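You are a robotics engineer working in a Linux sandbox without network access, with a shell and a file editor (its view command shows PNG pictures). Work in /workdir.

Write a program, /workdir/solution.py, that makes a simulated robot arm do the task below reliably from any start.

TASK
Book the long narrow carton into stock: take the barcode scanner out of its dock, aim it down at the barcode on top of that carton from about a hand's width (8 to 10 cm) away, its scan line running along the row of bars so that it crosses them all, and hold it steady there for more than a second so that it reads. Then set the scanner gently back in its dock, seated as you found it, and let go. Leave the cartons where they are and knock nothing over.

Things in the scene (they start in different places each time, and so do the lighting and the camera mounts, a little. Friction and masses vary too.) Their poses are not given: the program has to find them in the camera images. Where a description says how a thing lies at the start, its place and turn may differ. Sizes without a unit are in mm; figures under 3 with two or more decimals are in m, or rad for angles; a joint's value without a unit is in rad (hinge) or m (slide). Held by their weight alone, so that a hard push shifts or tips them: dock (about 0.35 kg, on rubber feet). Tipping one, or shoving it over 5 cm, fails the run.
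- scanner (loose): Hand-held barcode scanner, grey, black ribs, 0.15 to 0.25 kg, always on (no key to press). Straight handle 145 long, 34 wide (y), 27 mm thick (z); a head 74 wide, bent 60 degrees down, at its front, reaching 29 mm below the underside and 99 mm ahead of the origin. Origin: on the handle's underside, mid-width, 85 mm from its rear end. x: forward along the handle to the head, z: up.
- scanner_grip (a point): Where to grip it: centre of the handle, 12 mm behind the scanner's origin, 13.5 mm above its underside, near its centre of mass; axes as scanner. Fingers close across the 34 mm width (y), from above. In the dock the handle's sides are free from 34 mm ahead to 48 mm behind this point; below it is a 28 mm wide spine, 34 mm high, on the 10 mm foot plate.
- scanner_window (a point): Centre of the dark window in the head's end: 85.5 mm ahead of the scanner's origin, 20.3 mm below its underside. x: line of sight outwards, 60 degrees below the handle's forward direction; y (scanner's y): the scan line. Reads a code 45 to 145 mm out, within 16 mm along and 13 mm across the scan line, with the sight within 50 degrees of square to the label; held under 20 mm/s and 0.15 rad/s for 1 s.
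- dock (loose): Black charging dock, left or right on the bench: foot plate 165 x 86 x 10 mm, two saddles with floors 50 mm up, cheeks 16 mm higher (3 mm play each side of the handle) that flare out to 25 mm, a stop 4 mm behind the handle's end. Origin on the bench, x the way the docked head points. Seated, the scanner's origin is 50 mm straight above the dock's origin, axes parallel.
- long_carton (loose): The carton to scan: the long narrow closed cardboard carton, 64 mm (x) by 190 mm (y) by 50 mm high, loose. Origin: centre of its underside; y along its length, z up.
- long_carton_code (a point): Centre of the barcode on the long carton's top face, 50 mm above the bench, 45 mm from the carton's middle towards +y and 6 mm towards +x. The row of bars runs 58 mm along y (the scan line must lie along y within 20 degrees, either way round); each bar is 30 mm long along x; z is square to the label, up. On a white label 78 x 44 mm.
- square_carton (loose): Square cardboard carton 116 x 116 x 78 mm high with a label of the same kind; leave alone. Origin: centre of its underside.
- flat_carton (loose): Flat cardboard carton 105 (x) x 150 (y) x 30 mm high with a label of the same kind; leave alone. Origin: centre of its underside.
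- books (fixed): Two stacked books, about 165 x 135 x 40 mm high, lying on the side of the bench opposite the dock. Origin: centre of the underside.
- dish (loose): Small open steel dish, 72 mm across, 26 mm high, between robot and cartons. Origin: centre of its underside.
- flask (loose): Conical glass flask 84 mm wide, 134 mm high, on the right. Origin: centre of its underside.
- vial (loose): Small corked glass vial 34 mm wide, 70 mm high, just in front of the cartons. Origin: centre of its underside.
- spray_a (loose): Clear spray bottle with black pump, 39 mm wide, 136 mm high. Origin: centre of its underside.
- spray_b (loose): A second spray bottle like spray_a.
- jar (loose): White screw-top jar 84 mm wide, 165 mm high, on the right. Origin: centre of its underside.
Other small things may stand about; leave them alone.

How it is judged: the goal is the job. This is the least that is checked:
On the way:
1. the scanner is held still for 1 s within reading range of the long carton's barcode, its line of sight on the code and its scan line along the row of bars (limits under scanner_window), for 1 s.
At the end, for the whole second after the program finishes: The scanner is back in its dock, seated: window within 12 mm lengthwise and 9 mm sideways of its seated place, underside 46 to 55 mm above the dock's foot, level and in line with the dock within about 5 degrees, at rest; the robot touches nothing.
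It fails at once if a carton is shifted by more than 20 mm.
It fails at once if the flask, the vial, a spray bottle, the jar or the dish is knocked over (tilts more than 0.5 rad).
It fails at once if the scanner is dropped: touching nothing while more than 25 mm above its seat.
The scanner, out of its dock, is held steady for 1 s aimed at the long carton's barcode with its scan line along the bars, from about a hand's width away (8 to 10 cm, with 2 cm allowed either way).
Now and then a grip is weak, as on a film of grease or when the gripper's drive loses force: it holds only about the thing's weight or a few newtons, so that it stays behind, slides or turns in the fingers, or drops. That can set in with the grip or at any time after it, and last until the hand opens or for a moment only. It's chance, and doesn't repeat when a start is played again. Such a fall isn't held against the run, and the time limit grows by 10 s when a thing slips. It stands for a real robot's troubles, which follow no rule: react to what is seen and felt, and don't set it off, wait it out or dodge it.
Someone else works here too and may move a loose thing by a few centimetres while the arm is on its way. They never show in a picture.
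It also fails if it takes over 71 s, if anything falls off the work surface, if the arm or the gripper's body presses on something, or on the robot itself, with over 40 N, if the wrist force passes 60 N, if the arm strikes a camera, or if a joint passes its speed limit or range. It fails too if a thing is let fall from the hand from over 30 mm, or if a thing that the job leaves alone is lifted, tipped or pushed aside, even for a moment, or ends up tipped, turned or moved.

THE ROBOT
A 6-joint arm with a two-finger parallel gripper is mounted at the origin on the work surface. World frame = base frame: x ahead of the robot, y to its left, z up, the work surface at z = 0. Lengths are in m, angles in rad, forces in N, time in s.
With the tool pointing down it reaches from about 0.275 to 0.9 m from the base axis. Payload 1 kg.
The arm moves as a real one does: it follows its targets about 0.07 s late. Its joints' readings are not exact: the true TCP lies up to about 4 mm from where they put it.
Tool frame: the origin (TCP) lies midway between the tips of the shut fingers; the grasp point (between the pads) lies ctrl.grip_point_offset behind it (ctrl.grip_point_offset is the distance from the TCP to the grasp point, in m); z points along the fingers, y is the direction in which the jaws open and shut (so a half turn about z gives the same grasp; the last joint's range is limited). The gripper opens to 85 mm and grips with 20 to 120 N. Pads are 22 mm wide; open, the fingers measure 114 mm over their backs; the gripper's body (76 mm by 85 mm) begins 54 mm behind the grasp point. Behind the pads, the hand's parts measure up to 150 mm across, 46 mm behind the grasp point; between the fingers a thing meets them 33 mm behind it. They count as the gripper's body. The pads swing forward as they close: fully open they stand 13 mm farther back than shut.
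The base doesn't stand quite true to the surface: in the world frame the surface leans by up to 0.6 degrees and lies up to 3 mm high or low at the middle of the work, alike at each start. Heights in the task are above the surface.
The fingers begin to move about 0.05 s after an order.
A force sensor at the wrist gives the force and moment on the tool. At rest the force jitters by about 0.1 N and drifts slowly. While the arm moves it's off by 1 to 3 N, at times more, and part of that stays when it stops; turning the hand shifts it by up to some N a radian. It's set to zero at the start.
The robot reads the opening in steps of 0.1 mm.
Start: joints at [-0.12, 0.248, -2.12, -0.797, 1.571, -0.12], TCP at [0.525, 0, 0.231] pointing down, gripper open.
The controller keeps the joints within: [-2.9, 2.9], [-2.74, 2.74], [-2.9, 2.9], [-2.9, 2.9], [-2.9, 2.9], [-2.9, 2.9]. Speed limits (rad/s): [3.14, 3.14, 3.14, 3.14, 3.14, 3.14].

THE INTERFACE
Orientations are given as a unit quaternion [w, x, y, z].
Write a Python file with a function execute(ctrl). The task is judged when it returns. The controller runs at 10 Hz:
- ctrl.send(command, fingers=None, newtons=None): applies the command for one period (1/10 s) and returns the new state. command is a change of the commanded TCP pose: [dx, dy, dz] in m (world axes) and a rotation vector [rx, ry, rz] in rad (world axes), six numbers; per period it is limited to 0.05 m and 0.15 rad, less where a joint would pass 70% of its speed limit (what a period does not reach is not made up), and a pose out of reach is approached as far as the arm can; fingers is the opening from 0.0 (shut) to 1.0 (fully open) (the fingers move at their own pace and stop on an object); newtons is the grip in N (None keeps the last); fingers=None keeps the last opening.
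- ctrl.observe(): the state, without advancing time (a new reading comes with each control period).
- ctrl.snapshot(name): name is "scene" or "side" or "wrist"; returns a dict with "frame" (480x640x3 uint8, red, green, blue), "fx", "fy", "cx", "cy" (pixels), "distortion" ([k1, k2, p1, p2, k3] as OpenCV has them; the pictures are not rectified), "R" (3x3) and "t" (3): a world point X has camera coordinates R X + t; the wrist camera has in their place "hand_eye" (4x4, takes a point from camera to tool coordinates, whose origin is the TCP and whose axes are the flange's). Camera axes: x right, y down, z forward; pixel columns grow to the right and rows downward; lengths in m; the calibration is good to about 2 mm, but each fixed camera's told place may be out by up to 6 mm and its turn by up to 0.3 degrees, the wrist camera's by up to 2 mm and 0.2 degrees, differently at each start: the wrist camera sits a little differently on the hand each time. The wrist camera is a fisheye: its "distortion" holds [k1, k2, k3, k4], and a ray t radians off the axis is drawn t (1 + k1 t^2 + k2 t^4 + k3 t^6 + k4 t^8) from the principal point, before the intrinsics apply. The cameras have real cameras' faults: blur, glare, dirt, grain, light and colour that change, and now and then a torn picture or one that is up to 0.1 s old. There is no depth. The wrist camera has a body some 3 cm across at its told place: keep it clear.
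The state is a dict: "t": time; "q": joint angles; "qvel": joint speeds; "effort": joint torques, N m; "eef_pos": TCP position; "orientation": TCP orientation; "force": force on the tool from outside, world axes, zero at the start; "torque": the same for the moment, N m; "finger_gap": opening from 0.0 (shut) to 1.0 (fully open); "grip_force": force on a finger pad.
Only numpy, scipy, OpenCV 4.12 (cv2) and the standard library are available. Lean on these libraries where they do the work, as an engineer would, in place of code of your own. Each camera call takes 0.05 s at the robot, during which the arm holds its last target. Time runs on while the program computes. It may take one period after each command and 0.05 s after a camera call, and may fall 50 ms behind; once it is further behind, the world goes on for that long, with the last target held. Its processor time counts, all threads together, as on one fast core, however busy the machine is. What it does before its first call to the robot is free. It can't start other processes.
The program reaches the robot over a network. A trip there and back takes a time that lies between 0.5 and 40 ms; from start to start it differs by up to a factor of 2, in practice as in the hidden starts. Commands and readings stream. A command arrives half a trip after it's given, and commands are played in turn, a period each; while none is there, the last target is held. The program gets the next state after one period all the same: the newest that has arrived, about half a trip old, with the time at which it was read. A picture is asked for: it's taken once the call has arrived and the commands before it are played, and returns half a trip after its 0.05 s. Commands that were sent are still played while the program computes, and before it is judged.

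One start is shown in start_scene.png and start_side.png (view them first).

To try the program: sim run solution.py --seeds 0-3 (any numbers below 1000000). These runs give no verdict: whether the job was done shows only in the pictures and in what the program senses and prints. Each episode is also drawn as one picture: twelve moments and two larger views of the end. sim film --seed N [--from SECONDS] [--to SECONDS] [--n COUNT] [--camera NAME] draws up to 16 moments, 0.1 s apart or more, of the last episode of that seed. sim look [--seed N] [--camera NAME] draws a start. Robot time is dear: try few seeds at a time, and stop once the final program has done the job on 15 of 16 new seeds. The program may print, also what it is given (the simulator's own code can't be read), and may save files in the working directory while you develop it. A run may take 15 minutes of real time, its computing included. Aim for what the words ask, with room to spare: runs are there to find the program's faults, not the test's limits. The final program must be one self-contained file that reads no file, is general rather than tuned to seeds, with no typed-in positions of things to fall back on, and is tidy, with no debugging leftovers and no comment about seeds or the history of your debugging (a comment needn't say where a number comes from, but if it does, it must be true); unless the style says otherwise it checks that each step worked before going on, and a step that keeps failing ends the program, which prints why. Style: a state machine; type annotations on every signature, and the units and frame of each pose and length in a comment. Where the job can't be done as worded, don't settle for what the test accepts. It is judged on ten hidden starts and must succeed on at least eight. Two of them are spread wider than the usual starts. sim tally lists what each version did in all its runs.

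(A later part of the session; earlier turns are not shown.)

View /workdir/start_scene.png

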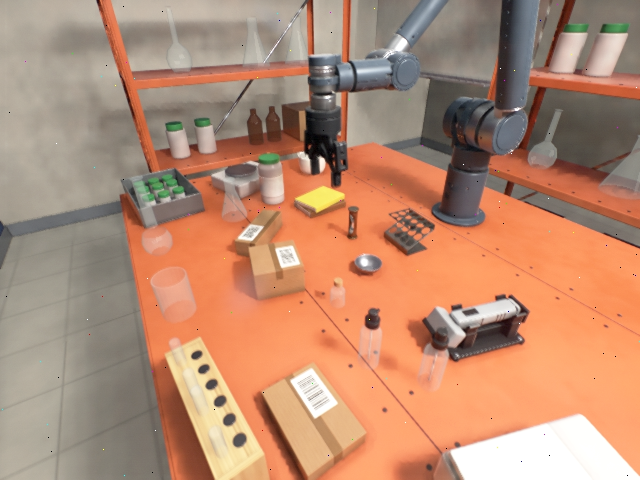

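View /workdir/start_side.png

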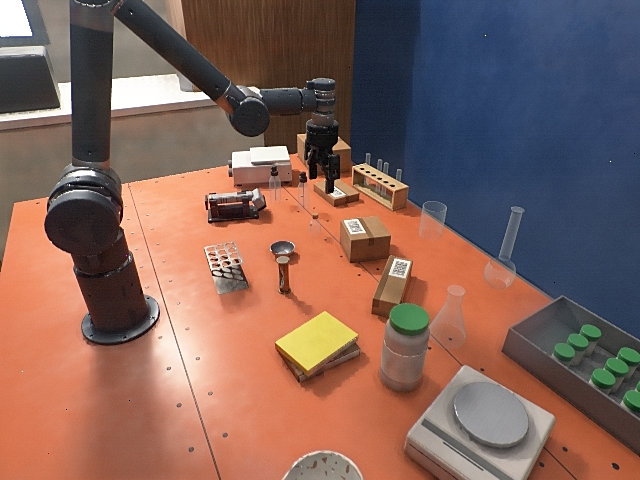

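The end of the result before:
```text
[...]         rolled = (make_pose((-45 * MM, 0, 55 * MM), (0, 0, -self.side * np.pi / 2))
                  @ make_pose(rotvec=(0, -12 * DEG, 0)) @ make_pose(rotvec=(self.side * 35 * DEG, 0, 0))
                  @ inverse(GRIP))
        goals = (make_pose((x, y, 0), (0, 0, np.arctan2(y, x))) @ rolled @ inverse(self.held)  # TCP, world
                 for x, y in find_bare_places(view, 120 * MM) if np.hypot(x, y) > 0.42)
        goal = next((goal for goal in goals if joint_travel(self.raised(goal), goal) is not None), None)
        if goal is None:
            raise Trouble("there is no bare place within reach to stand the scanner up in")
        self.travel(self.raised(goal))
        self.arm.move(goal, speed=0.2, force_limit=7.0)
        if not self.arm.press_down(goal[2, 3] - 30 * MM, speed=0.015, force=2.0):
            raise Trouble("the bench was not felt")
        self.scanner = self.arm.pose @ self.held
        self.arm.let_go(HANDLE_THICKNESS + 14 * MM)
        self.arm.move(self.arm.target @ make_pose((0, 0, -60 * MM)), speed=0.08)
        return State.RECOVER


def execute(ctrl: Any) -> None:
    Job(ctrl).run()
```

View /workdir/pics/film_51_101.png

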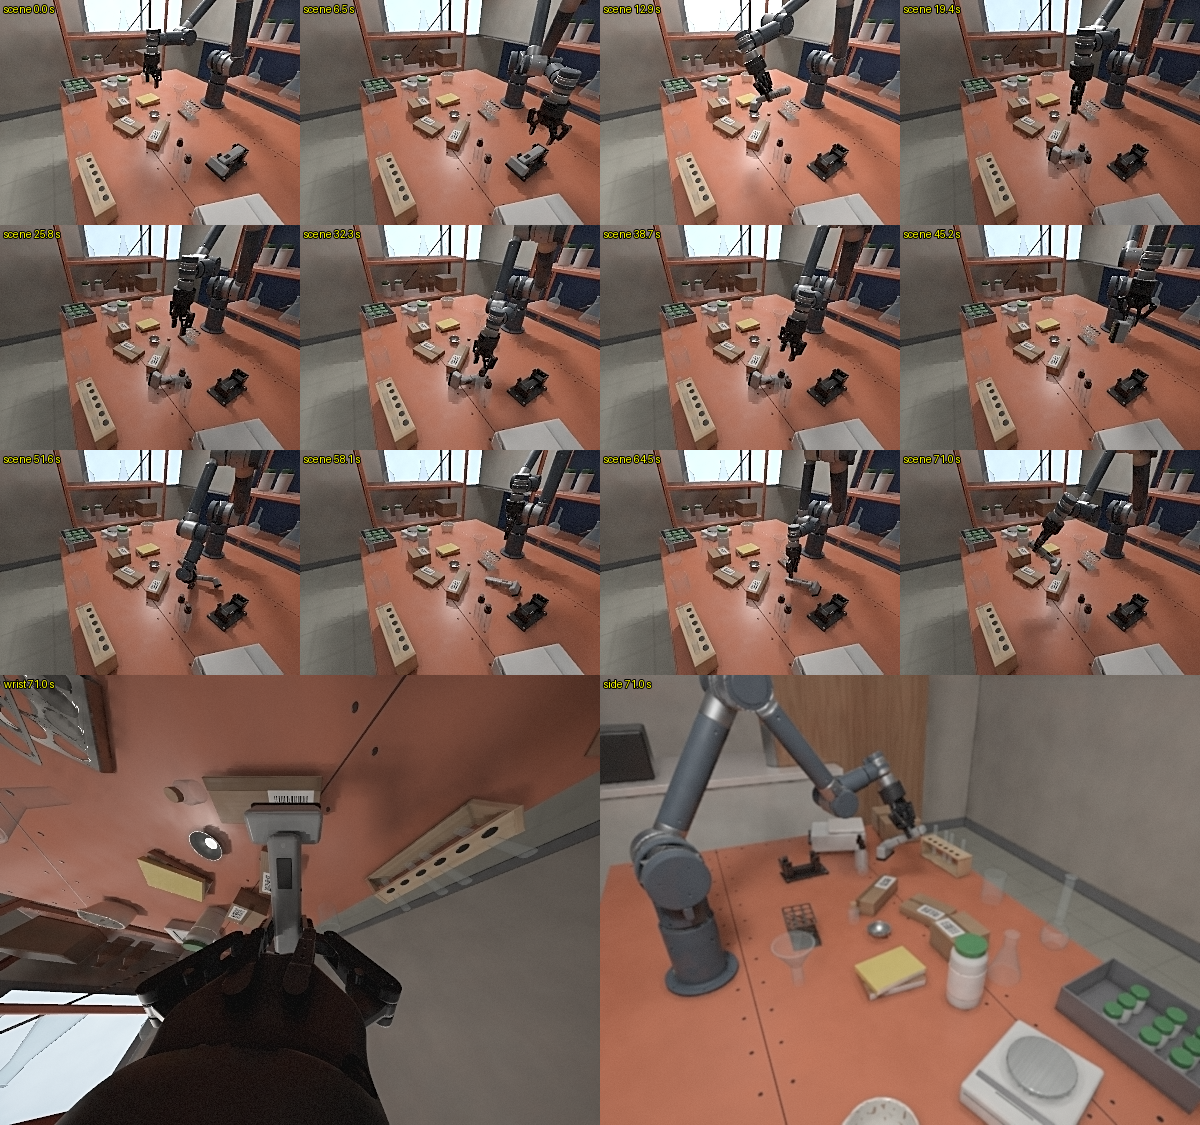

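```bash
cd /workdir && sed -n 300,795p solution.py
```

```bash
cd /workdir && sim run solution.py --seeds 3000-3007 2>&1 | tail -80
```

```text
        colours = self.colours(pixels).reshape(-1, 3) + 2
        warmth = (colours[:, 0] - colours[:, 1]) / colours[:, 0] * self.is_clear(pixels).ravel()
        return np.median(colours[warmth >= np.quantile(warmth, 0.6)], axis=0)


class Fit(NamedTuple):
    pose: Pose      # the thing in the world
    support: float  # share of the visible contour that lies on a matching edge
    count: int      # visible contour points


def edge_offsets(view: View, shape: Shape, pose: Pose, reach: int) -> tuple[Array, Array, Array]:
    """Look for the edge at each contour point of a shape at a world pose, within reach (pixels) along its normal.

    Returns the distances to the edges (pixels), their strengths (0 to 1) and the contour's
    Jacobian for a shift (m) and turn (rad) of the thing in its own axes.
    """
    points, along, outward, steps = shape.contour(transform(inverse(pose), view.camera[:3, 3]))
    nudge = 0.1 * MM
    pixels = view.project(transform(pose, np.concatenate([points[None], points + nudge * np.eye(3)[:, None]])))
    keep = view.is_clear(pixels[:1])[0] if len(points) else np.zeros(0, bool)
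    if not keep.any():
        return np.zeros(0), np.zeros(0), np.zeros((0, 6))
    points, along, outward, steps, pixels = points[keep], along[keep], outward[keep], steps[keep], pixels[:, keep]
    slope = ((pixels[1:] - pixels[0]) / nudge).transpose(1, 0, 2)  # pixels per m
    tangent = unit(np.einsum("ni,nij->nj", along, slope))
    normal = tangent[:, ::-1] * (1, -1)
    normal *= np.sign(np.einsum("ni,nij,nj->n", outward, slope, normal))[:, None]

    shifts = np.arange(-reach - 2, reach + 3)
    line = pixels[0][:, None] + shifts[:, None] * normal[:, None]
    profile = sum(view.colours(line + side * tangent[:, None]) for side in (-1, 0, 1)) / 3
    level = steps @ profile.transpose(0, 2, 1) / (profile.mean((1, 2))[:, None, None] + 8)
    rise = (level[..., 2:] - level[..., :-2]).max(1)
    inner = rise[:, 1:-1]
    peaks = np.where((inner >= rise[:, :-2]) & (inner >= rise[:, 2:]), inner, 0)
    best = (peaks * np.exp(-0.5 * (shifts[2:-2] / reach) ** 2)).argmax(1)

    rows = np.arange(len(best))
    before, top, after = rise[rows, best], rise[rows, best + 1], rise[rows, best + 2]
    fraction = np.clip(0.5 * (after - before) / np.maximum(2 * top - before - after, 1e-6), -0.5, 0.5)
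    strength = np.clip((peaks[rows, best] - 0.04) / 0.08, 0, 1)
    gradient = np.einsum("nij,nj->ni", slope, normal)
    return best - reach + fraction, strength, np.c_[gradient, np.cross(points, gradient)]


def fit_shape(views: Sequence[View], shape: Shape, guess: Pose, sigma: Array,
              reaches: Sequence[int] = (9, 7, 5, 4, 3, 3)) -> Fit:
    """Move a shape from a guessed world pose until its contour lies on the pictures' edges.

    sigma: how far it may be from the guess, along (m) and about (rad) its own axes; reaches: pixels, one per round.
    """
    pose, support, count = guess, 0.0, 0
    for reach in reaches:
        distance, strength, jacobian = map(np.concatenate, zip(*(edge_offsets(v, shape, pose, reach) for v in views)))
        count = len(distance)
        if count < 20:
            return Fit(pose, 0.0, count)
        drift, step = offset(pose, guess), np.zeros(6)
        for _ in range(4):
            residual = distance - jacobian @ step
            weighted = jacobian.T * strength / (1 + (3 * residual / reach) ** 2) ** 2 / EDGE_NOISE ** 2
            step = np.linalg.solve(weighted @ jacobian + np.diag(sigma ** -2.0),
                                   weighted @ distance + drift / sigma ** 2)
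        pose = pose @ make_pose(step[:3], step[3:])
        support = float(np.mean(strength * np.exp(-0.5 * ((distance - jacobian @ step) / 1.5) ** 2)))
    return Fit(pose, support, count)


def best_fit(views: Sequence[View], shape: Shape, guesses: Iterable[Pose], sigma: Array) -> Fit:
    """The best supported of the fits from several world poses."""
    return max((fit_shape(views, shape, guess, sigma) for guess in guesses), key=lambda fit: fit.support)


# ---------------------------------------------------------------- finding things

CELL = 5 * MM  # side of a search cell on the bench
WORKSPACE = ((0.53, 0.0), (0.33, 0.56))    # centre and half sizes of the searched area, world x and y, m
ALL_HEADINGS = np.arange(0, 360, 10) * DEG  # about the world's z
# Contour support that is enough ...
CONFIRMED = 0.48     # for a thing where it was expected
SEEN = 0.58          # for a thing in a new place
SEEN_CLEARLY = 0.68  # for a thing found anywhere from a single picture
SURE = 0.82          # to look no further


class Patch(NamedTuple):
    """A level rectangle of a thing (its own frame, mm) that should, or by a negative weight should not, be a shade."""
    shade: Shade
    x: Span
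    y: Span
    z: float
    weight: float


def surround(shade: Shade, x: Span, y: Span, z: float, weight: float) -> list[Patch]:
    """Four strips 15 mm wide around a rectangle (thing's frame, mm), sharing a weight."""
    strips = (((x[0] - 15, x[0]), y), ((x[1], x[1] + 15), y), (x, (y[0] - 15, y[0])), (x, (y[1], y[1] + 15)))
    return [Patch(shade, *strip, z, weight / 4) for strip in strips]


class Thing(NamedTuple):
    name: str
    shape: Shape
    patches: list[Patch]


DOCKED_SCANNER = Thing("docked scanner", DOCKED, [
    Patch(Shade.GREY, (-75, 55), (-10, 10), 77, 1.0), Patch(Shade.GREY, (58, 76), (-32, 32), 77, 0.5),
    Patch(Shade.BENCH, (-90, 66), (-39, 39), 10, -1.0), Patch(Shade.BLACK, (-90, 66), (-39, 39), 10, 1.0),
    *surround(Shade.BENCH, (-105, 105), (-50, 50), 10, 1.0)])
EMPTY_DOCK = Thing("dock", DOCK, [
    Patch(Shade.BENCH, (-90, 66), (-39, 39), 10, -1.0), Patch(Shade.BLACK, (-90, 66), (-39, 39), 10, 0.5),
    *surround(Shade.BENCH, (-99, 75), (-47, 47), 10, 1.5)])
LONG_CARTON = Thing("long carton", CARTON, [
    Patch(Shade.WHITE, (-13, 25), (9, 81), 50, 1.0), Patch(Shade.CARDBOARD, (-28, 28), (-91, 0), 50, 1.0),
    *surround(Shade.WHITE, (-20, 32), (2, 88), 50, -1.0), *surround(Shade.CARDBOARD, (-38, 38), (-101, 101), 50, -1.0)])
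LOOSE_SCANNER_PATCHES = [Patch(Shade.GREY, x, y, 35, weight) for x, y, weight in (
    ((-75, 55), (-10, 10), 1.0), ((58, 80), (-30, 30), 0.3), ((-80, 40), (26, 42), -0.5),
    ((-80, 40), (-42, -26), -0.5), ((-112, -96), (-15, 15), -0.2), ((108, 124), (-30, 30), -0.2))]


def ramp(value: Array, zero: float, one: float) -> Array:
    return np.clip((value - zero) / (one - zero), 0, 1)


def shade_map(view: View, shade: Shade, points: Array) -> Array:
    """How much each world point (m) of a grid looks like a shade: -1 to 1, and 0 where it is hidden."""
    pixels = view.project(points)
    red, green, blue = (view.colours(pixels) + 2).transpose(2, 0, 1)
    bench_red, bench_green, bench_blue = view.bench_colour()
    saturation = (1 - blue / red) / (1 - bench_blue / bench_red)
    hue = (green - blue) / np.maximum(red - blue, 4) - (bench_green - bench_blue) / (bench_red - bench_blue)
    black = ramp(red / bench_red, 0.6, 0.4) * ramp(green / bench_red, 0.42, 0.3)
    white = ramp(saturation, 0.65, 0.2)
    grey = ramp(saturation, 0.55, 0.38) * (1 - black)
    cardboard = ramp(hue, 0.03, 0.12) * ramp(hue, 0.55, 0.4) * ramp(saturation, 0.25, 0.45) * (1 - black)
    likeness = {Shade.BLACK: black, Shade.GREY: grey, Shade.CARDBOARD: cardboard, Shade.WHITE: white,
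                Shade.BENCH: np.clip(1 - black - grey - cardboard, 0, 1)}[shade]
    return ((2 * likeness - 1) * view.is_clear(pixels)).astype(np.float32)


def sweep(views: Sequence[View], patches: Sequence[Patch], centre: Sequence[float], extent: Span,
          headings: Array, count: int) -> list[Pose]:
    """The likeliest world poses of a thing within extent (m) of centre (world x and y, m), at the headings (rad)."""
    margin = int(135 * MM / CELL)  # cells that the patches reach from the thing's origin
    axes = [c + CELL * np.arange(-n, n + 1) for c, n in zip(centre, (int(e / CELL) + margin for e in extent))]
    x, y = np.meshgrid(*axes)
    layers = {(patch.shade, patch.z) for patch in patches}
    maps = {(shade, z): sum(shade_map(view, shade, np.dstack([x, y, np.full_like(x, z * MM)])) for view in views)
            for shade, z in layers}
    scores = []
    for heading in headings:
        kernels = {layer: np.zeros((2 * margin + 1,) * 2, np.float32) for layer in layers}
        for patch in patches:
            corners = np.array([(patch.x[i], patch.y[j], 0) for i, j in ((0, 0), (0, 1), (1, 1), (1, 0))]) * MM
            cells = transform(make_pose(rotvec=(0, 0, heading)), corners)[:, :2] / CELL + margin
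            area = cv2.fillConvexPoly(np.zeros_like(kernels[patch.shade, patch.z]),
                                      np.round(cells * 16).astype(np.int32), 1, shift=4)
            kernels[patch.shade, patch.z] += patch.weight * area / area.sum()
        scores.append(sum(cv2.matchTemplate(maps[layer], kernels[layer], cv2.TM_CCORR) for layer in layers))
    volume = np.array(scores)
    peaks = np.argwhere(volume == maximum_filter(volume, (5, 7, 7), mode="nearest"))
    peaks = peaks[np.argsort(-volume[tuple(peaks.T)])[:count]]
    return [make_pose((axes[0][i + margin], axes[1][j + margin], 0), (0, 0, headings[k])) for k, j, i in peaks]


def refine(views: Sequence[View], thing: Thing, guesses: Sequence[Pose]) -> Fit:
    """Best fit from coarse world poses (likeliest first) and, unless it is a sure one, from around the first two."""
    fit = best_fit(views, thing.shape, guesses, ON_BENCH)
    if fit.support >= SURE:
        return fit
    around = [guess @ make_pose((x * MM, y * MM, 0)) for guess in guesses[:2]
              for x, y in product((-14, 0, 14), repeat=2) if x or y]
    return best_fit(views, thing.shape, [fit.pose] + around, ON_BENCH)


def find(views: Sequence[View], thing: Thing) -> Pose:
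    """World pose of a thing anywhere in the workspace, from all views together or else from one of them."""
    for some in [views] + [[view] for view in reversed(views) if len(views) > 1]:
        fit = refine(some, thing, sweep(some, thing.patches, *WORKSPACE, ALL_HEADINGS, 14))
        if fit.support >= (SEEN if len(some) > 1 else SEEN_CLEARLY):
            return fit.pose
    raise Trouble(f"the {thing.name} was not found")


def track(view: View, thing: Thing, last: Pose) -> Pose:
    """World pose of a thing last seen at a world pose, even if it has since been moved by up to 8 cm."""
    fit = fit_shape([view], thing.shape, last, ON_BENCH)
    if fit.support < SURE:
        headings = heading_of(last) + np.arange(-42, 43, 6) * DEG
        guesses = sweep([view], thing.patches, last[:2, 3], (0.08, 0.08), headings, 6)
        other = refine([view], thing, [at_height(guess, last[2, 3]) for guess in guesses])
        if other.support > fit.support + (0.1 if near(last, fit.pose, 6 * MM, 3 * DEG) else 0.0):
            fit = other
    if fit.support < (CONFIRMED if near(last, fit.pose, 6 * MM, 3 * DEG) else SEEN):
        raise Trouble(f"the {thing.name} is not in sight")
    return fit.pose


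def find_loose_scanner(views: Sequence[View], centre: Sequence[float]) -> Pose:
    """World pose of a scanner lying on the bench or on some low thing, within 25 cm of centre (world x and y, m)."""
    fits = []
    for base in (0, 45):  # height of what it lies on, mm
        patches = [patch._replace(z=patch.z + base) for patch in LOOSE_SCANNER_PATCHES]
        for place, rest in product(sweep(views, patches, centre, (0.25, 0.25), ALL_HEADINGS, 4), RESTING_POSES):
            fits.append(fit_shape(views, SCANNER, lifted(place @ rest, base * MM), FALLEN, (12, 9, 7, 5)))
    fits.sort(key=lambda fit: -fit.support)
    best = best_fit(views, SCANNER, [fit.pose for fit in fits[:4]], FALLEN)
    if best.support < CONFIRMED:
        raise Trouble("the scanner was not found")
    return best.pose


def find_bare_places(view: View, radius: float) -> list[Array]:
    """Centres (world x and y, m) of bare discs of bench of a radius (m), nearest the camera first."""
    steps = CELL * np.arange(-80, 81)
    x, y = np.meshgrid(view.camera[0, 3] + steps, view.camera[1, 3] + steps)
    grid = np.dstack([x, y, np.full_like(x, 20 * MM)])  # world
    colours = view.colours(view.project(grid)) + 8
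    tint = cv2.medianBlur(colours[..., 2] / colours[..., 0], 5)  # clear glass shows as a change of tint
    bare = (np.abs(tint - cv2.GaussianBlur(tint, (0, 0), 3)) < 0.022) & (shade_map(view, Shade.BENCH, grid) > 0)
    room = CELL * distance_transform_edt(np.pad(cv2.medianBlur(bare.astype(np.uint8), 3), 1))[1:-1, 1:-1]
    places = grid[::4, ::4, :2][room[::4, ::4] >= radius]
    return sorted(places, key=lambda place: np.linalg.norm(place - view.camera[:2, 3]))


# ---------------------------------------------------------------- arm

PERIOD = 0.1             # s
GRIP_FORCE = 60.0        # N
FIRM_GRIP_FORCE = 110.0  # N, once the grip has given way
JOINT_RANGE = 2.75       # rad
JOINT_STEP = 0.14        # rad per period, 45 % of the speed limit
TURN_STEP = 0.13         # rad per period, of the tool
# Arm geometry, m: height of the shoulder above the base, lengths of the three links after it,
# sideways offset of the wrist's centre from the arm's plane, and distance from there to the TCP.
SHOULDER, UPPER_ARM, FOREARM, WRIST_LINK = 0.29574, 0.4142, 0.33456, 0.18585
WRIST_OFFSET, TOOL_LENGTH = 0.06291, 0.22677
TOOL_AT_ZERO = np.array([[0, -1, 0], [0, 0, -1], [1, 0, 0]], float)  # tool axes in the world with all joints at 0
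POINT_DOWN = make_pose(rotvec=(np.pi, 0, 0))  # the tool in a frame whose z is up and whose x is the camera's side


def joints_for(tool: Pose) -> Optional[Array]:
    """Joint angles (rad, elbow up) for a TCP pose in the world; None if it is not comfortably in reach."""
    wrist = tool[:3, 3] - TOOL_LENGTH * tool[:3, 2]  # world, m
    radius = np.hypot(wrist[0], wrist[1])
    if radius < 0.2:
        return None
    base = np.arctan2(wrist[1], wrist[0]) - np.arcsin(WRIST_OFFSET / radius)
    local = make_pose(rotvec=(0, 0, -base))[:3, :3] @ tool[:3, :3] @ TOOL_AT_ZERO.T
    pitch, bend, roll = Rotation.from_matrix(local).as_euler("YZY")
    out = np.sqrt(radius ** 2 - WRIST_OFFSET ** 2) - WRIST_LINK * np.sin(pitch)  # forearm's end from the shoulder, m
    up = wrist[2] - WRIST_LINK * np.cos(pitch) - SHOULDER
    cosine = (out ** 2 + up ** 2 - UPPER_ARM ** 2 - FOREARM ** 2) / (2 * UPPER_ARM * FOREARM)
    if cosine > np.cos(0.4) or abs(bend - np.pi / 2) > 1.15:  # too near a singularity
        return None
    elbow = np.arccos(max(cosine, -1))
    shoulder = np.arctan2(out, up) - np.arctan2(FOREARM * np.sin(elbow), UPPER_ARM + FOREARM * np.cos(elbow))
    joints = np.array([base, shoulder, -elbow, pitch - shoulder - elbow, bend, -roll])
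    return joints if np.abs(joints).max() <= JOINT_RANGE else None


def joint_travel(start: Pose, end: Pose) -> Optional[float]:
    """Highest joint rate (rad per whole path) going straight between TCP poses (world); None if that can't be done."""
    samples = 12
    path = [joints_for(between(start, end, (k + 1) / samples)) for k in range(samples)]
    if any(joints is None for joints in path):
        return None
    jump = float(np.abs(np.diff(path, axis=0)).max())  # rad
    return jump * samples if jump < 1 else None


def looking_down(bearing: float, reach: float, height: float) -> Pose:
    """TCP pose (world) pointing down with the camera outwards, at a bearing (rad), reach and height (m)."""
    return make_pose(rotvec=(0, 0, bearing)) @ make_pose((reach, 0, height)) @ POINT_DOWN


class Arm:
    """Straight-line motion that watches the grip and the wrist force."""

    def __init__(self, ctrl: Any) -> None:
        self.ctrl = ctrl
        self.state = ctrl.observe()
        self.holding = False
        self.target = self.pose  # commanded TCP pose in the world
        self.wait(3)
        self.settle()

    @property
    def pose(self) -> Pose:
        """Measured TCP pose in the world."""
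        pose = make_pose(self.state["eef_pos"])
        pose[:3, :3] = Rotation.from_quat(self.state["orientation"], scalar_first=True).as_matrix()
        return pose

    @property
    def gap(self) -> float:
        """Finger opening (m)."""
        return self.state["finger_gap"] * FULL_GAP

    def step(self, target: Pose, fingers: Optional[float] = None, newtons: Optional[float] = None) -> None:
        """Command a nearby TCP pose (world) for one period, gripping harder if the pads lose force."""
        if self.holding and self.state["grip_force"] < GRIP_FORCE / 2:
            fingers, newtons = 0.0, FIRM_GRIP_FORCE
        change = np.r_[target[:3, 3] - self.target[:3, 3], rotvec_of(target @ inverse(self.target))]
        self.state = self.ctrl.send(change, fingers=fingers, newtons=newtons)
        self.target = target
        if self.holding and self.gap < 20 * MM:
            self.holding = False
            raise Lost("the scanner slipped out of the fingers")

    def wait(self, periods: int) -> None:
        for _ in range(periods):
            self.step(self.target)

    def settle(self) -> None:
        """Wait until the arm stands still; if it is not where it was sent, go on from where it is."""
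        still = 0
        for _ in range(12):
            before = self.pose
            self.wait(1)
            still = still + 1 if near(before, self.pose, 0.4 * MM, 0.003) else 0
            if still == 2:
                break
        if not near(self.target, self.pose, 1.2 * MM, 0.005):
            self.target = self.pose

    def move(self, goal: Pose, speed: float = 0.35, force_limit: float = 20.0) -> None:
        """Go straight to a TCP pose (world) at a peak speed (m/s); back off if the force changes by force_limit (N)."""
        start, rest = self.target, self.state["force"].copy()
        travel = joint_travel(start, goal)
        if travel is None:
            raise Trouble(f"there is no way to {goal[:3, 3].round(3)} within the arm's reach")
        gap = offset(start, goal)
        distance, angle = np.linalg.norm(gap[:3]), np.linalg.norm(gap[3:])
        periods = max(np.pi / 2 * max(distance / (speed * PERIOD), angle / TURN_STEP, travel / JOINT_STEP),
                      2 + 20 * np.sqrt(distance))  # the second term limits the acceleration
        passed = [start]
        for share in 0.5 - 0.5 * np.cos(np.linspace(0, np.pi, int(periods) + 2)[1:]):
            self.step(between(start, goal, share))
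            if np.linalg.norm(self.state["force"] - rest) > force_limit:
                for earlier in reversed(passed[-3:]):
                    self.step(earlier)
                self.settle()
                raise Trouble("the hand met something on its way")
            passed.append(self.target)

    def press_down(self, floor: float, speed: float, force: float) -> bool:
        """Lower the TCP at speed (m/s) to height floor (world, m); stop and say so if pushed up with force (N)."""
        readings = []
        for _ in range(2):
            self.wait(1)
            readings.append(self.state["force"][2])
        while self.target[2, 3] > floor:
            self.step(lifted(self.target, -speed * PERIOD))
            if self.state["force"][2] - np.mean(readings) > force:
                self.step(at_height(self.target, self.pose[2, 3]))
                return True
        return False

    def set_fingers(self, gap: float, newtons: Optional[float] = None) -> None:
        """Order an opening (m) and wait until the fingers stop."""
        self.step(self.target, gap / FULL_GAP, newtons)
        for _ in range(15):
            before = self.gap
            self.wait(1)
            if abs(self.gap - before) < 0.3 * MM:
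                break

    def let_go(self, gap: float) -> None:
        """Open the fingers to a gap (m)."""
        self.holding = False
        self.set_fingers(gap)

    def look(self) -> View:
        """A wrist picture taken at rest."""
        self.settle()
        return View(self.ctrl.snapshot("wrist"), self.pose, self.gap)


# ---------------------------------------------------------------- the job

CLEARANCE = 200 * MM     # world height above which hand and scanner pass over the things on the bench
READ_DISTANCE = 90 * MM  # from the window to the barcode, along the line of sight
READ_PERIODS = 18
OPEN_GAP = 60 * MM       # between the fingers
MAX_FAILURES = 4         # of any one step
# TCP positions (world, m) from which the bench is surveyed, one for each try.
SURVEY_POINTS = ((0.42, 0.0, 0.36), (0.42, 0.22, 0.32), (0.42, -0.22, 0.32), (0.6, 0.0, 0.34))
# How far from its seat the scanner may lie, along and about the dock's axes.
SEAT_TOLERANCE = (6 * MM, 5 * MM, 4.5 * MM, 3 * DEG, 2.5 * DEG, 3.5 * DEG)


class State(Enum):
    SURVEY = auto()
    APPROACH = auto()
    GRASP = auto()
    LIFT = auto()
    AIM = auto()
    READ = auto()
    RETURN = auto()
    SEAT = auto()
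    RELEASE = auto()
    RECOVER = auto()
    SET_UPRIGHT = auto()
    DONE = auto()


class Job:
    """The state machine: each state's method does one step, checks it and names the next state."""

    def __init__(self, ctrl: Any) -> None:
        self.arm = Arm(ctrl)
        # The tool in the scanner's frame for a perfect grip; not quite shut, the pads stand about 2 mm back.
        self.grasp = GRIP @ POINT_DOWN @ make_pose((0, 0, ctrl.grip_point_offset - 2 * MM))
        self.held = inverse(self.grasp)  # the scanner in the tool frame
        self.dock = self.carton = self.scanner = np.eye(4)  # world poses, set by the survey
        self.docked = True  # whether the scanner, when not held, lies in its dock
        self.side = 0       # +1 or -1 while it lies with its +y or -y side up
        self.scanned = False
        self.given_up = False
        self.failures = dict.fromkeys(State, 0)

    def run(self) -> None:
        steps: dict[State, tuple[Callable[[], State], State]] = {  # the step, and where to go on if it fails
            State.SURVEY: (self.survey, State.SURVEY),
            State.APPROACH: (self.approach, State.RECOVER),
            State.GRASP: (self.take_hold, State.APPROACH),
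            State.LIFT: (self.lift, State.APPROACH),
            State.AIM: (self.aim, State.AIM),
            State.READ: (self.read, State.AIM),
            State.RETURN: (self.come_back, State.RETURN),
            State.SEAT: (self.seat, State.RETURN),
            State.RELEASE: (self.release, State.RECOVER),
            State.RECOVER: (self.recover, State.RECOVER),
            State.SET_UPRIGHT: (self.set_upright, State.SET_UPRIGHT),
        }
        state = State.SURVEY
        while state is not State.DONE:
            step, fallback = steps[state]
            try:
                state = step()
            except Trouble as trouble:
                state = self.after_trouble(state, trouble, fallback)
        if self.given_up:
            self.report("The job is not done")
        else:
            error = offset(self.dock @ SEAT, self.scanner)  # dock's axes, m and rad
            self.report(f"Done; the scanner lies {error[0] / MM:.1f} mm along, {error[1] / MM:.1f} mm across "
                        f"and {np.linalg.norm(error[3:]) / DEG:.1f} degrees from its seat")

    def after_trouble(self, state: State, trouble: Trouble, fallback: State) -> State:
        """Report a failed step and choose the next state."""
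        self.report(f"{state.name} failed: {trouble}")
        self.failures[state] += 1
        if self.failures[state] >= MAX_FAILURES:
            self.report(f"Giving up after {MAX_FAILURES} failures of {state.name}")
            self.given_up = True
            return State.RETURN if self.arm.holding and state in (State.AIM, State.READ) else State.DONE
        if isinstance(trouble, Lost):
            self.scanner = self.arm.pose @ self.held
            return State.RECOVER
        return State.RETURN if isinstance(trouble, Slipping) else fallback

    def report(self, message: str) -> None:
        print(f"{self.arm.state['t']:5.1f} s  {message}.")

    def only_docking_left(self) -> bool:
        return self.scanned or self.given_up

    # Where to go

    def raised(self, tool: Pose) -> Pose:
        """A TCP pose (world) lifted, if need be, until hand and scanner clear the things on the bench."""
        lowest = tool[2, 3]  # world, m
        if self.arm.holding:
            lowest = min(lowest, transform(tool @ self.held, SCANNER.points)[:, 2].min() - SCANNER.radii.max())
        return lifted(tool, max(0.0, CLEARANCE - lowest))

    def travel(self, goal: Pose) -> None:
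        """Go to a TCP pose (world), crossing the bench only at a clear height, and round the base if need be."""
        here = self.arm.target
        if np.linalg.norm(goal[:2, 3] - here[:2, 3]) <= 30 * MM and np.linalg.norm(offset(here, goal)[3:]) <= 0.3:
            self.arm.move(goal)
            return
        route = [self.raised(here), self.raised(goal), goal]
        if joint_travel(route[0], route[1]) is None:
            route.insert(1, looking_down((bearing_of(here) + bearing_of(goal)) / 2, 0.48, 0.3))
        for waypoint in route:
            if not near(self.arm.target, waypoint, MM, DEG):
                self.arm.move(waypoint)

    def gripping_pose(self, above: float = 0.0, behind: float = 0.0) -> Pose:
        """TCP pose (world) on the handle of the lying scanner, or above and behind that (m, along the hand's axes)."""
        if not self.docked:
```

```text
seed 3000: ran (29.67 s, 1.23 s of it while the program computed)
  peaks (forces smoothed over 0.04 s; joint_speed as a share of its limit): {'wrist_N': 3.3, 'joint_speed': 0.36}
  printed:
     17.1 s  Held on the barcode from 89 mm, 1.5 mm off its centre.
     28.3 s  Done; the scanner lies 1.0 mm along, -0.7 mm across and 0.4 degrees from its seat.
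seed 3001: ran (30.39 s, 1.74 s of it while the program computed)
  peaks (forces smoothed over 0.04 s; joint_speed as a share of its limit): {'wrist_N': 3.68, 'joint_speed': 0.27}
  printed:
     17.8 s  Held on the barcode from 90 mm, 1.1 mm off its centre.
     29.0 s  Done; the scanner lies 2.1 mm along, -1.2 mm across and 0.4 degrees from its seat.
seed 3002: ran (35.87 s, 5.71 s of it while the program computed)
  peaks (forces smoothed over 0.04 s; joint_speed as a share of its limit): {'wrist_N': 3.75, 'joint_speed': 0.23}
  printed:
      2.4 s  SURVEY failed: the docked scanner was not found.
     23.2 s  Held on the barcode from 89 mm, 0.8 mm off its centre.
     34.5 s  Done; the scanner lies -0.0 mm along, -0.2 mm across and 0.4 degrees from its seat.
seed 3003: ran (28.99 s, 1.16 s of it while the program computed)
  peaks (forces smoothed over 0.04 s; joint_speed as a share of its limit): {'wrist_N': 5.29, 'joint_speed': 0.38}
  printed:
     16.6 s  Held on the barcode from 90 mm, 1.2 mm off its centre.
     27.6 s  Done; the scanner lies -0.2 mm along, -1.1 mm across and 0.4 degrees from its seat.
seed 3004: ran (29.18 s, 1.06 s of it while the program computed)
  peaks (forces smoothed over 0.04 s; joint_speed as a share of its limit): {'wrist_N': 3.18, 'joint_speed': 0.35}
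  printed:
     16.6 s  Held on the barcode from 91 mm, 1.1 mm off its centre.
     27.8 s  Done; the scanner lies 0.5 mm along, -1.3 mm across and 0.4 degrees from its seat.
seed 3005: ran (28.55 s, 1.5 s of it while the program computed)
  peaks (forces smoothed over 0.04 s; joint_speed as a share of its limit): {'wrist_N': 3.48, 'joint_speed': 0.39}
  printed:
     16.5 s  Held on the barcode from 90 mm, 0.6 mm off its centre.
     27.2 s  Done; the scanner lies -0.0 mm along, -0.3 mm across and 0.4 degrees from its seat.
seed 3006: ran (29.67 s, 1.33 s of it while the program computed)
  peaks (forces smoothed over 0.04 s; joint_speed as a share of its limit): {'wrist_N': 3.7, 'joint_speed': 0.32}
  printed:
     17.0 s  Held on the barcode from 90 mm, 0.5 mm off its centre.
     28.3 s  Done; the scanner lies 0.8 mm along, 0.2 mm across and 0.5 degrees from its seat.
seed 3007: ran (31.19 s, 2.85 s of it while the program computed)
  peaks (forces smoothed over 0.04 s; joint_speed as a share of its limit): {'wrist_N': 3.58, 'joint_speed': 0.34}
  printed:
     18.1 s  Held on the barcode from 90 mm, 1.0 mm off its centre.
     29.8 s  Done; the scanner lies 0.5 mm along, -0.5 mm across and 0.3 degrees from its seat.
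seed 3000 drawn, picture: /workdir/pics/film_59_3000.png
seed 3001 drawn, picture: /workdir/pics/film_59_3001.png
seed 3002 drawn, picture: /workdir/pics/film_59_3002.png
seed 3003 drawn, picture: /workdir/pics/film_59_3003.png
seed 3004 drawn, picture: /workdir/pics/film_59_3004.png
seed 3005 drawn, picture: /workdir/pics/film_59_3005.png
seed 3006 drawn, picture: /workdir/pics/film_59_3006.png
seed 3007 drawn, picture: /workdir/pics/film_59_3007.png
8 run
```

```bash
cd /workdir && sim run solution.py --seeds 3008-3015 2>&1 | tail -80; sim tally | tail -4
```

```text
seed 3008: ran (28.84 s, 1.89 s of it while the program computed)
  peaks (forces smoothed over 0.04 s; joint_speed as a share of its limit): {'wrist_N': 2.93, 'joint_speed': 0.37}
  printed:
     16.7 s  Held on the barcode from 90 mm, 0.7 mm off its centre.
     27.5 s  Done; the scanner lies 0.9 mm along, -2.4 mm across and 0.6 degrees from its seat.
seed 3009: ran (30.82 s, 1.88 s of it while the program computed)
  peaks (forces smoothed over 0.04 s; joint_speed as a share of its limit): {'wrist_N': 5.17, 'joint_speed': 0.38}
  printed:
     14.1 s  AIM failed: the long carton was not found.
     19.6 s  Held on the barcode from 91 mm, 1.2 mm off its centre.
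     29.4 s  Done; the scanner lies -1.2 mm along, -0.5 mm across and 0.5 degrees from its seat.
seed 3010: ran (29.19 s, 1.14 s of it while the program computed)
  peaks (forces smoothed over 0.04 s; joint_speed as a share of its limit): {'wrist_N': 2.94, 'joint_speed': 0.29}
  printed:
     17.1 s  Held on the barcode from 90 mm, 0.7 mm off its centre.
     27.8 s  Done; the scanner lies -0.6 mm along, 1.3 mm across and 0.4 degrees from its seat.
seed 3011: ran (28.92 s, 2.02 s of it while the program computed)
  peaks (forces smoothed over 0.04 s; joint_speed as a share of its limit): {'wrist_N': 4.68, 'joint_speed': 0.29}
  printed:
     17.3 s  Held on the barcode from 91 mm, 1.7 mm off its centre.
     27.6 s  Done; the scanner lies -1.9 mm along, -0.5 mm across and 0.1 degrees from its seat.
seed 3012: ran (28.51 s, 1.77 s of it while the program computed)
  peaks (forces smoothed over 0.04 s; joint_speed as a share of its limit): {'wrist_N': 3.23, 'joint_speed': 0.4}
  printed:
     16.9 s  Held on the barcode from 90 mm, 0.8 mm off its centre.
     27.2 s  Done; the scanner lies -0.7 mm along, 0.6 mm across and 0.6 degrees from its seat.
seed 3013: ran (29.27 s, 1.62 s of it while the program computed)
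  peaks (forces smoothed over 0.04 s; joint_speed as a share of its limit): {'wrist_N': 3.36, 'joint_speed': 0.27}
  printed:
     16.9 s  Held on the barcode from 90 mm, 2.9 mm off its centre.
     27.9 s  Done; the scanner lies 0.9 mm along, 1.0 mm across and 0.3 degrees from its seat.
seed 3014: ran (27.61 s, 1.06 s of it while the program computed)
  peaks (forces smoothed over 0.04 s; joint_speed as a share of its limit): {'wrist_N': 3.52, 'joint_speed': 0.36}
  printed:
     16.1 s  Held on the barcode from 90 mm, 0.4 mm off its centre.
     26.2 s  Done; the scanner lies 0.1 mm along, 0.6 mm across and 0.3 degrees from its seat.
seed 3015: ran (28.72 s, 1.07 s of it while the program computed)
  peaks (forces smoothed over 0.04 s; joint_speed as a share of its limit): {'wrist_N': 3.3, 'joint_speed': 0.39}
  printed:
     16.6 s  Held on the barcode from 89 mm, 0.7 mm off its centre.
     27.4 s  Done; the scanner lies -0.7 mm along, -0.5 mm across and 0.4 degrees from its seat.
seed 3008 drawn, picture: /workdir/pics/film_67_3008.png
seed 3009 drawn, picture: /workdir/pics/film_67_3009.png
seed 3010 drawn, picture: /workdir/pics/film_67_3010.png
seed 3011 drawn, picture: /workdir/pics/film_67_3011.png
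seed 3012 drawn, picture: /workdir/pics/film_67_3012.png
seed 3013 drawn, picture: /workdir/pics/film_67_3013.png
seed 3014 drawn, picture: /workdir/pics/film_67_3014.png
seed 3015 drawn, picture: /workdir/pics/film_67_3015.png
8 run
version 12, solution.py: 16 runs, on seeds 2000-2015; peak wrist force 4 N, highest fall 0 mm, largest shift of a thing to be left alone 0 mm
version 13, devdrop.py: 2 runs, on seeds 90,101; peak wrist force 42 N, highest fall 66 mm, largest shift of a thing to be left alone 2 mm
version 14, devdrop.py: 2 runs, on seeds 90,101; peak wrist force 9 N, highest fall 69 mm, largest shift of a thing to be left alone 1 mm
version 15, solution.py as it stands: 16 runs, on seeds 3000-3015; peak wrist force 5 N, highest fall 0 mm, largest shift of a thing to be left alone 0 mm
```

```bash
cd /workdir && python3 -c "
import cv2,glob,numpy as np
ends=[];reads=[]
for s in range(3000,3016):
    im=cv2.imread(sorted(glob.glob(f'pics/film_*_{s}.png'))[-1])
    e=cv2.resize(im[675:,:600],(400,300)); cv2.putText(e,str(s),(300,20),0,0.7,(0,255,255),2); ends.append(e)
cv2.imwrite('ends.png',np.vstack([np.hstack(ends[i:i+4]) for i in range(0,16,4)]))
"; sim film --seed 3009 --from 10 --to 20 --n 12 --camera wrist; ls -t pics | head -2
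```

View /workdir/ends.png

View /workdir/pics/film_67_3009.png

```text
picture: /workdir/pics/part_14_3009.png
part_14_3009.png
film_67_3015.png
```

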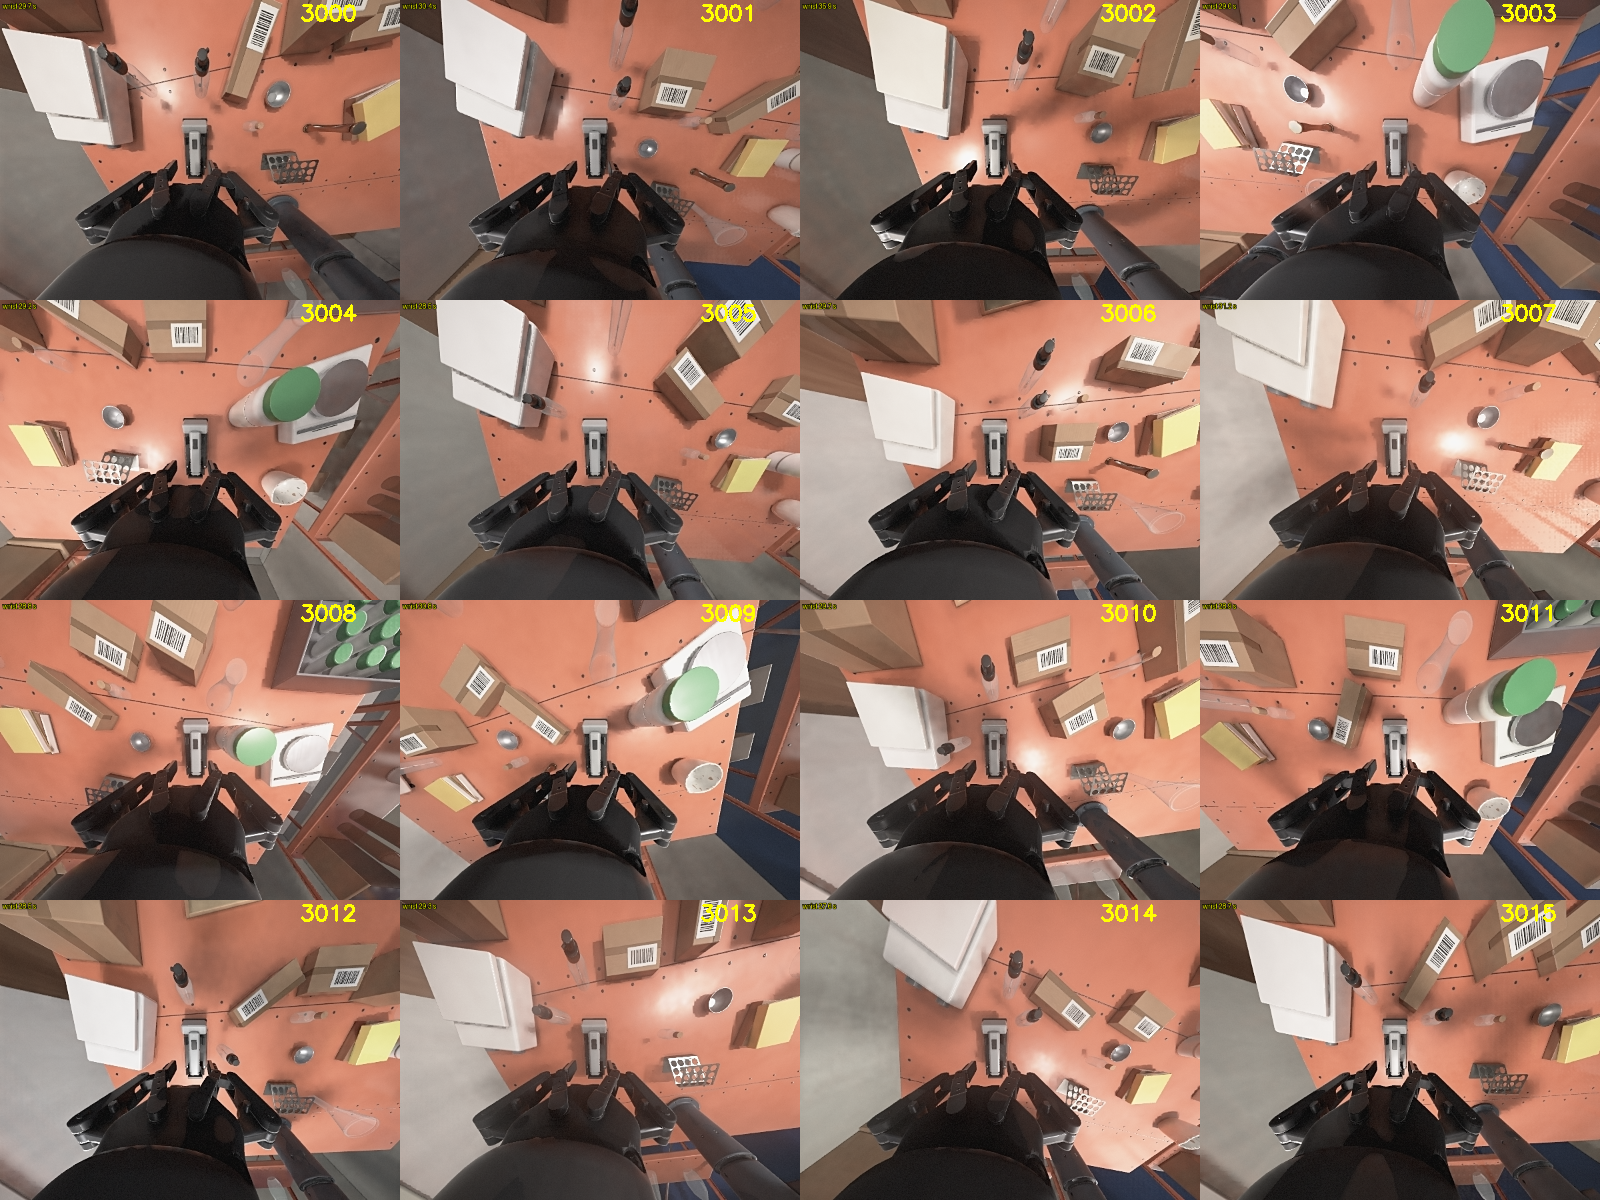

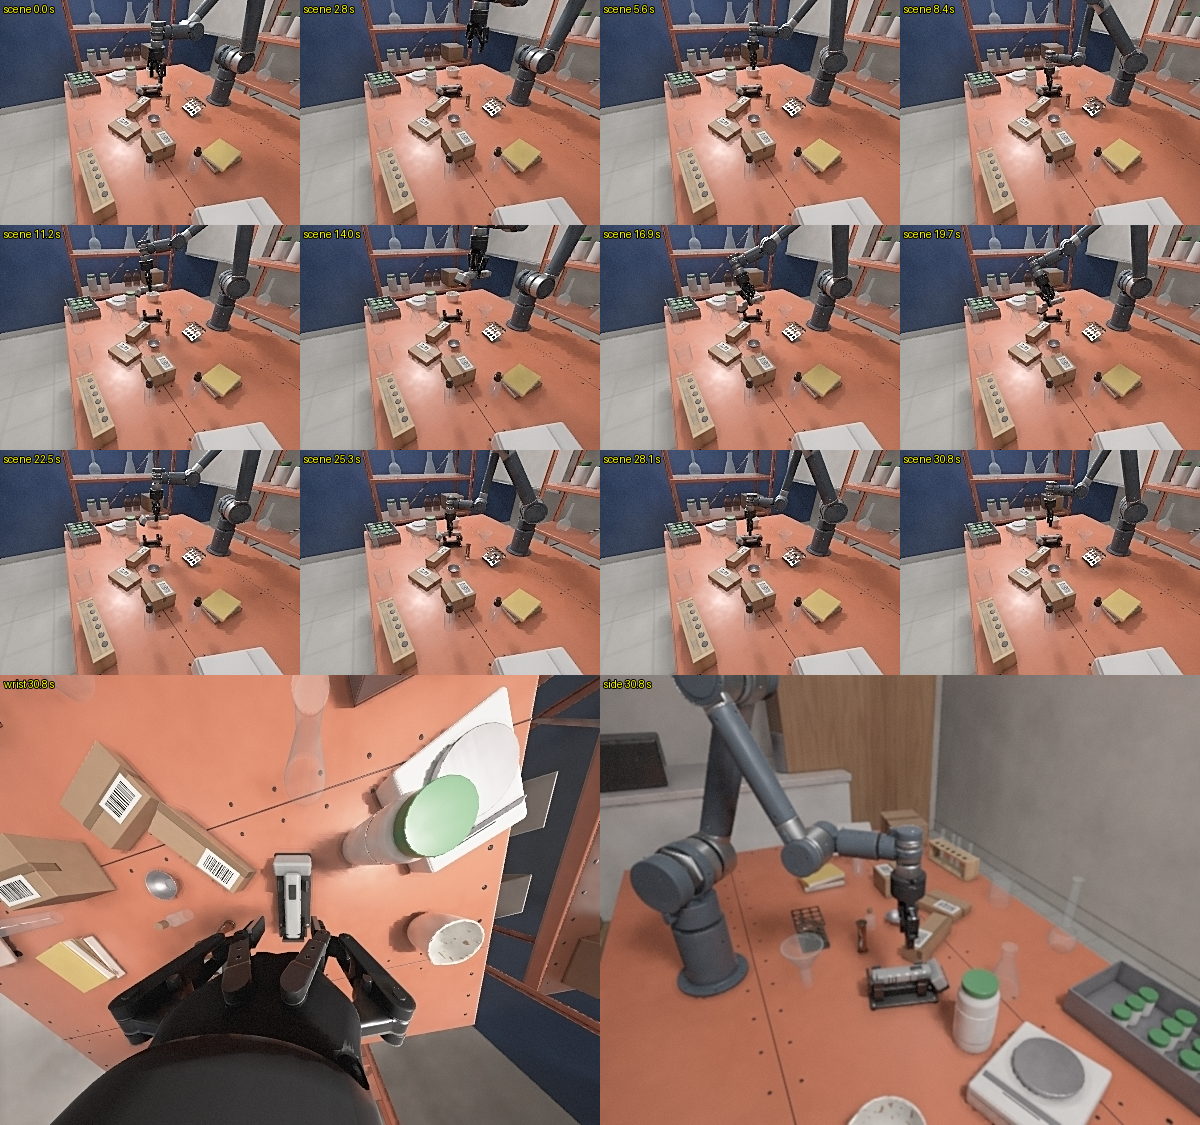

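View /workdir/pics/part_14_3009.png

```bash
cd /workdir && grep -niE "seed|debug|todo|open\(|imwrite|np\.save|np\.load" solution.py; awk 'length>120' solution.py | wc -l; python3 -c "
import ast
t=ast.parse(open('solution.py').read())
print([f.name for f in ast.walk(t) if isinstance(f,ast.FunctionDef) and (f.returns is None or any(a.annotation is None and a.arg!='self' for a in f.args.args))])"; sim tally
```

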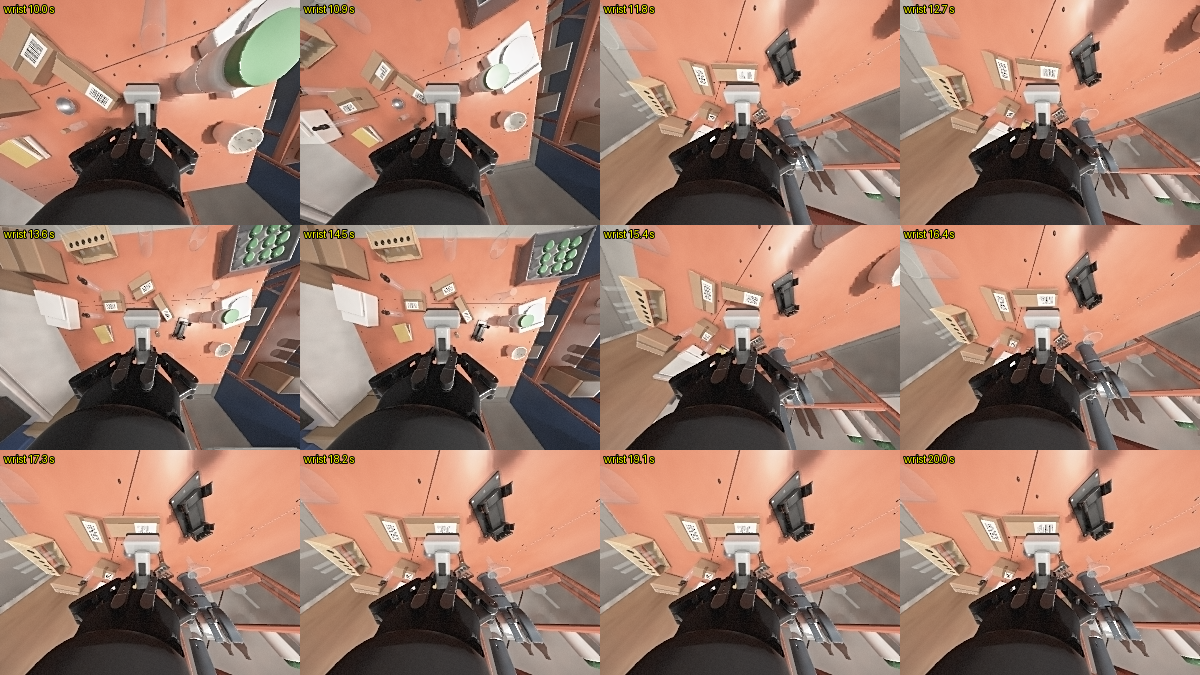

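```text
0
[]
versions 1-3: 5 runs
version 4, dev.py: 6 runs, on seeds 2,8,11,23,30-31; peak wrist force 8 N, highest fall 0 mm, largest shift of a thing to be left alone 0 mm
version 5, devdrop.py: 4 runs, on seeds 2,8,11,30; peak wrist force 6 N, highest fall 146 mm, largest shift of a thing to be left alone 1 mm
version 6, devweak.py: 1 runs, on seeds 3; peak wrist force 3 N, highest fall 111 mm, largest shift of a thing to be left alone 13 mm
version 7, devturn.py: 2 runs, on seeds 3,6; peak wrist force 4 N, highest fall 0 mm, largest shift of a thing to be left alone 0 mm
version 8, dev.py: 8 runs, on seeds 100-107; peak wrist force 8 N, highest fall 0 mm, largest shift of a thing to be left alone 0 mm
version 9, devweak.py: 1 runs, on seeds 3; peak wrist force 4 N, highest fall 0 mm, largest shift of a thing to be left alone 0 mm
version 10, devside.py: 2 runs, on seeds 3,100; peak wrist force 3 N, highest fall 28 mm, largest shift of a thing to be left alone 0 mm
version 11, devside.py: 2 runs, on seeds 3,100; peak wrist force 6 N, highest fall 2 mm, largest shift of a thing to be left alone 0 mm
version 12, solution.py: 16 runs, on seeds 2000-2015; peak wrist force 4 N, highest fall 0 mm, largest shift of a thing to be left alone 0 mm
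version 13, devdrop.py: 2 runs, on seeds 90,101; peak wrist force 42 N, highest fall 66 mm, largest shift of a thing to be left alone 2 mm
version 14, devdrop.py: 2 runs, on seeds 90,101; peak wrist force 9 N, highest fall 69 mm, largest shift of a thing to be left alone 1 mm
version 15, solution.py as it stands: 16 runs, on seeds 3000-3015; peak wrist force 5 N, highest fall 0 mm, largest shift of a thing to be left alone 0 mm
```

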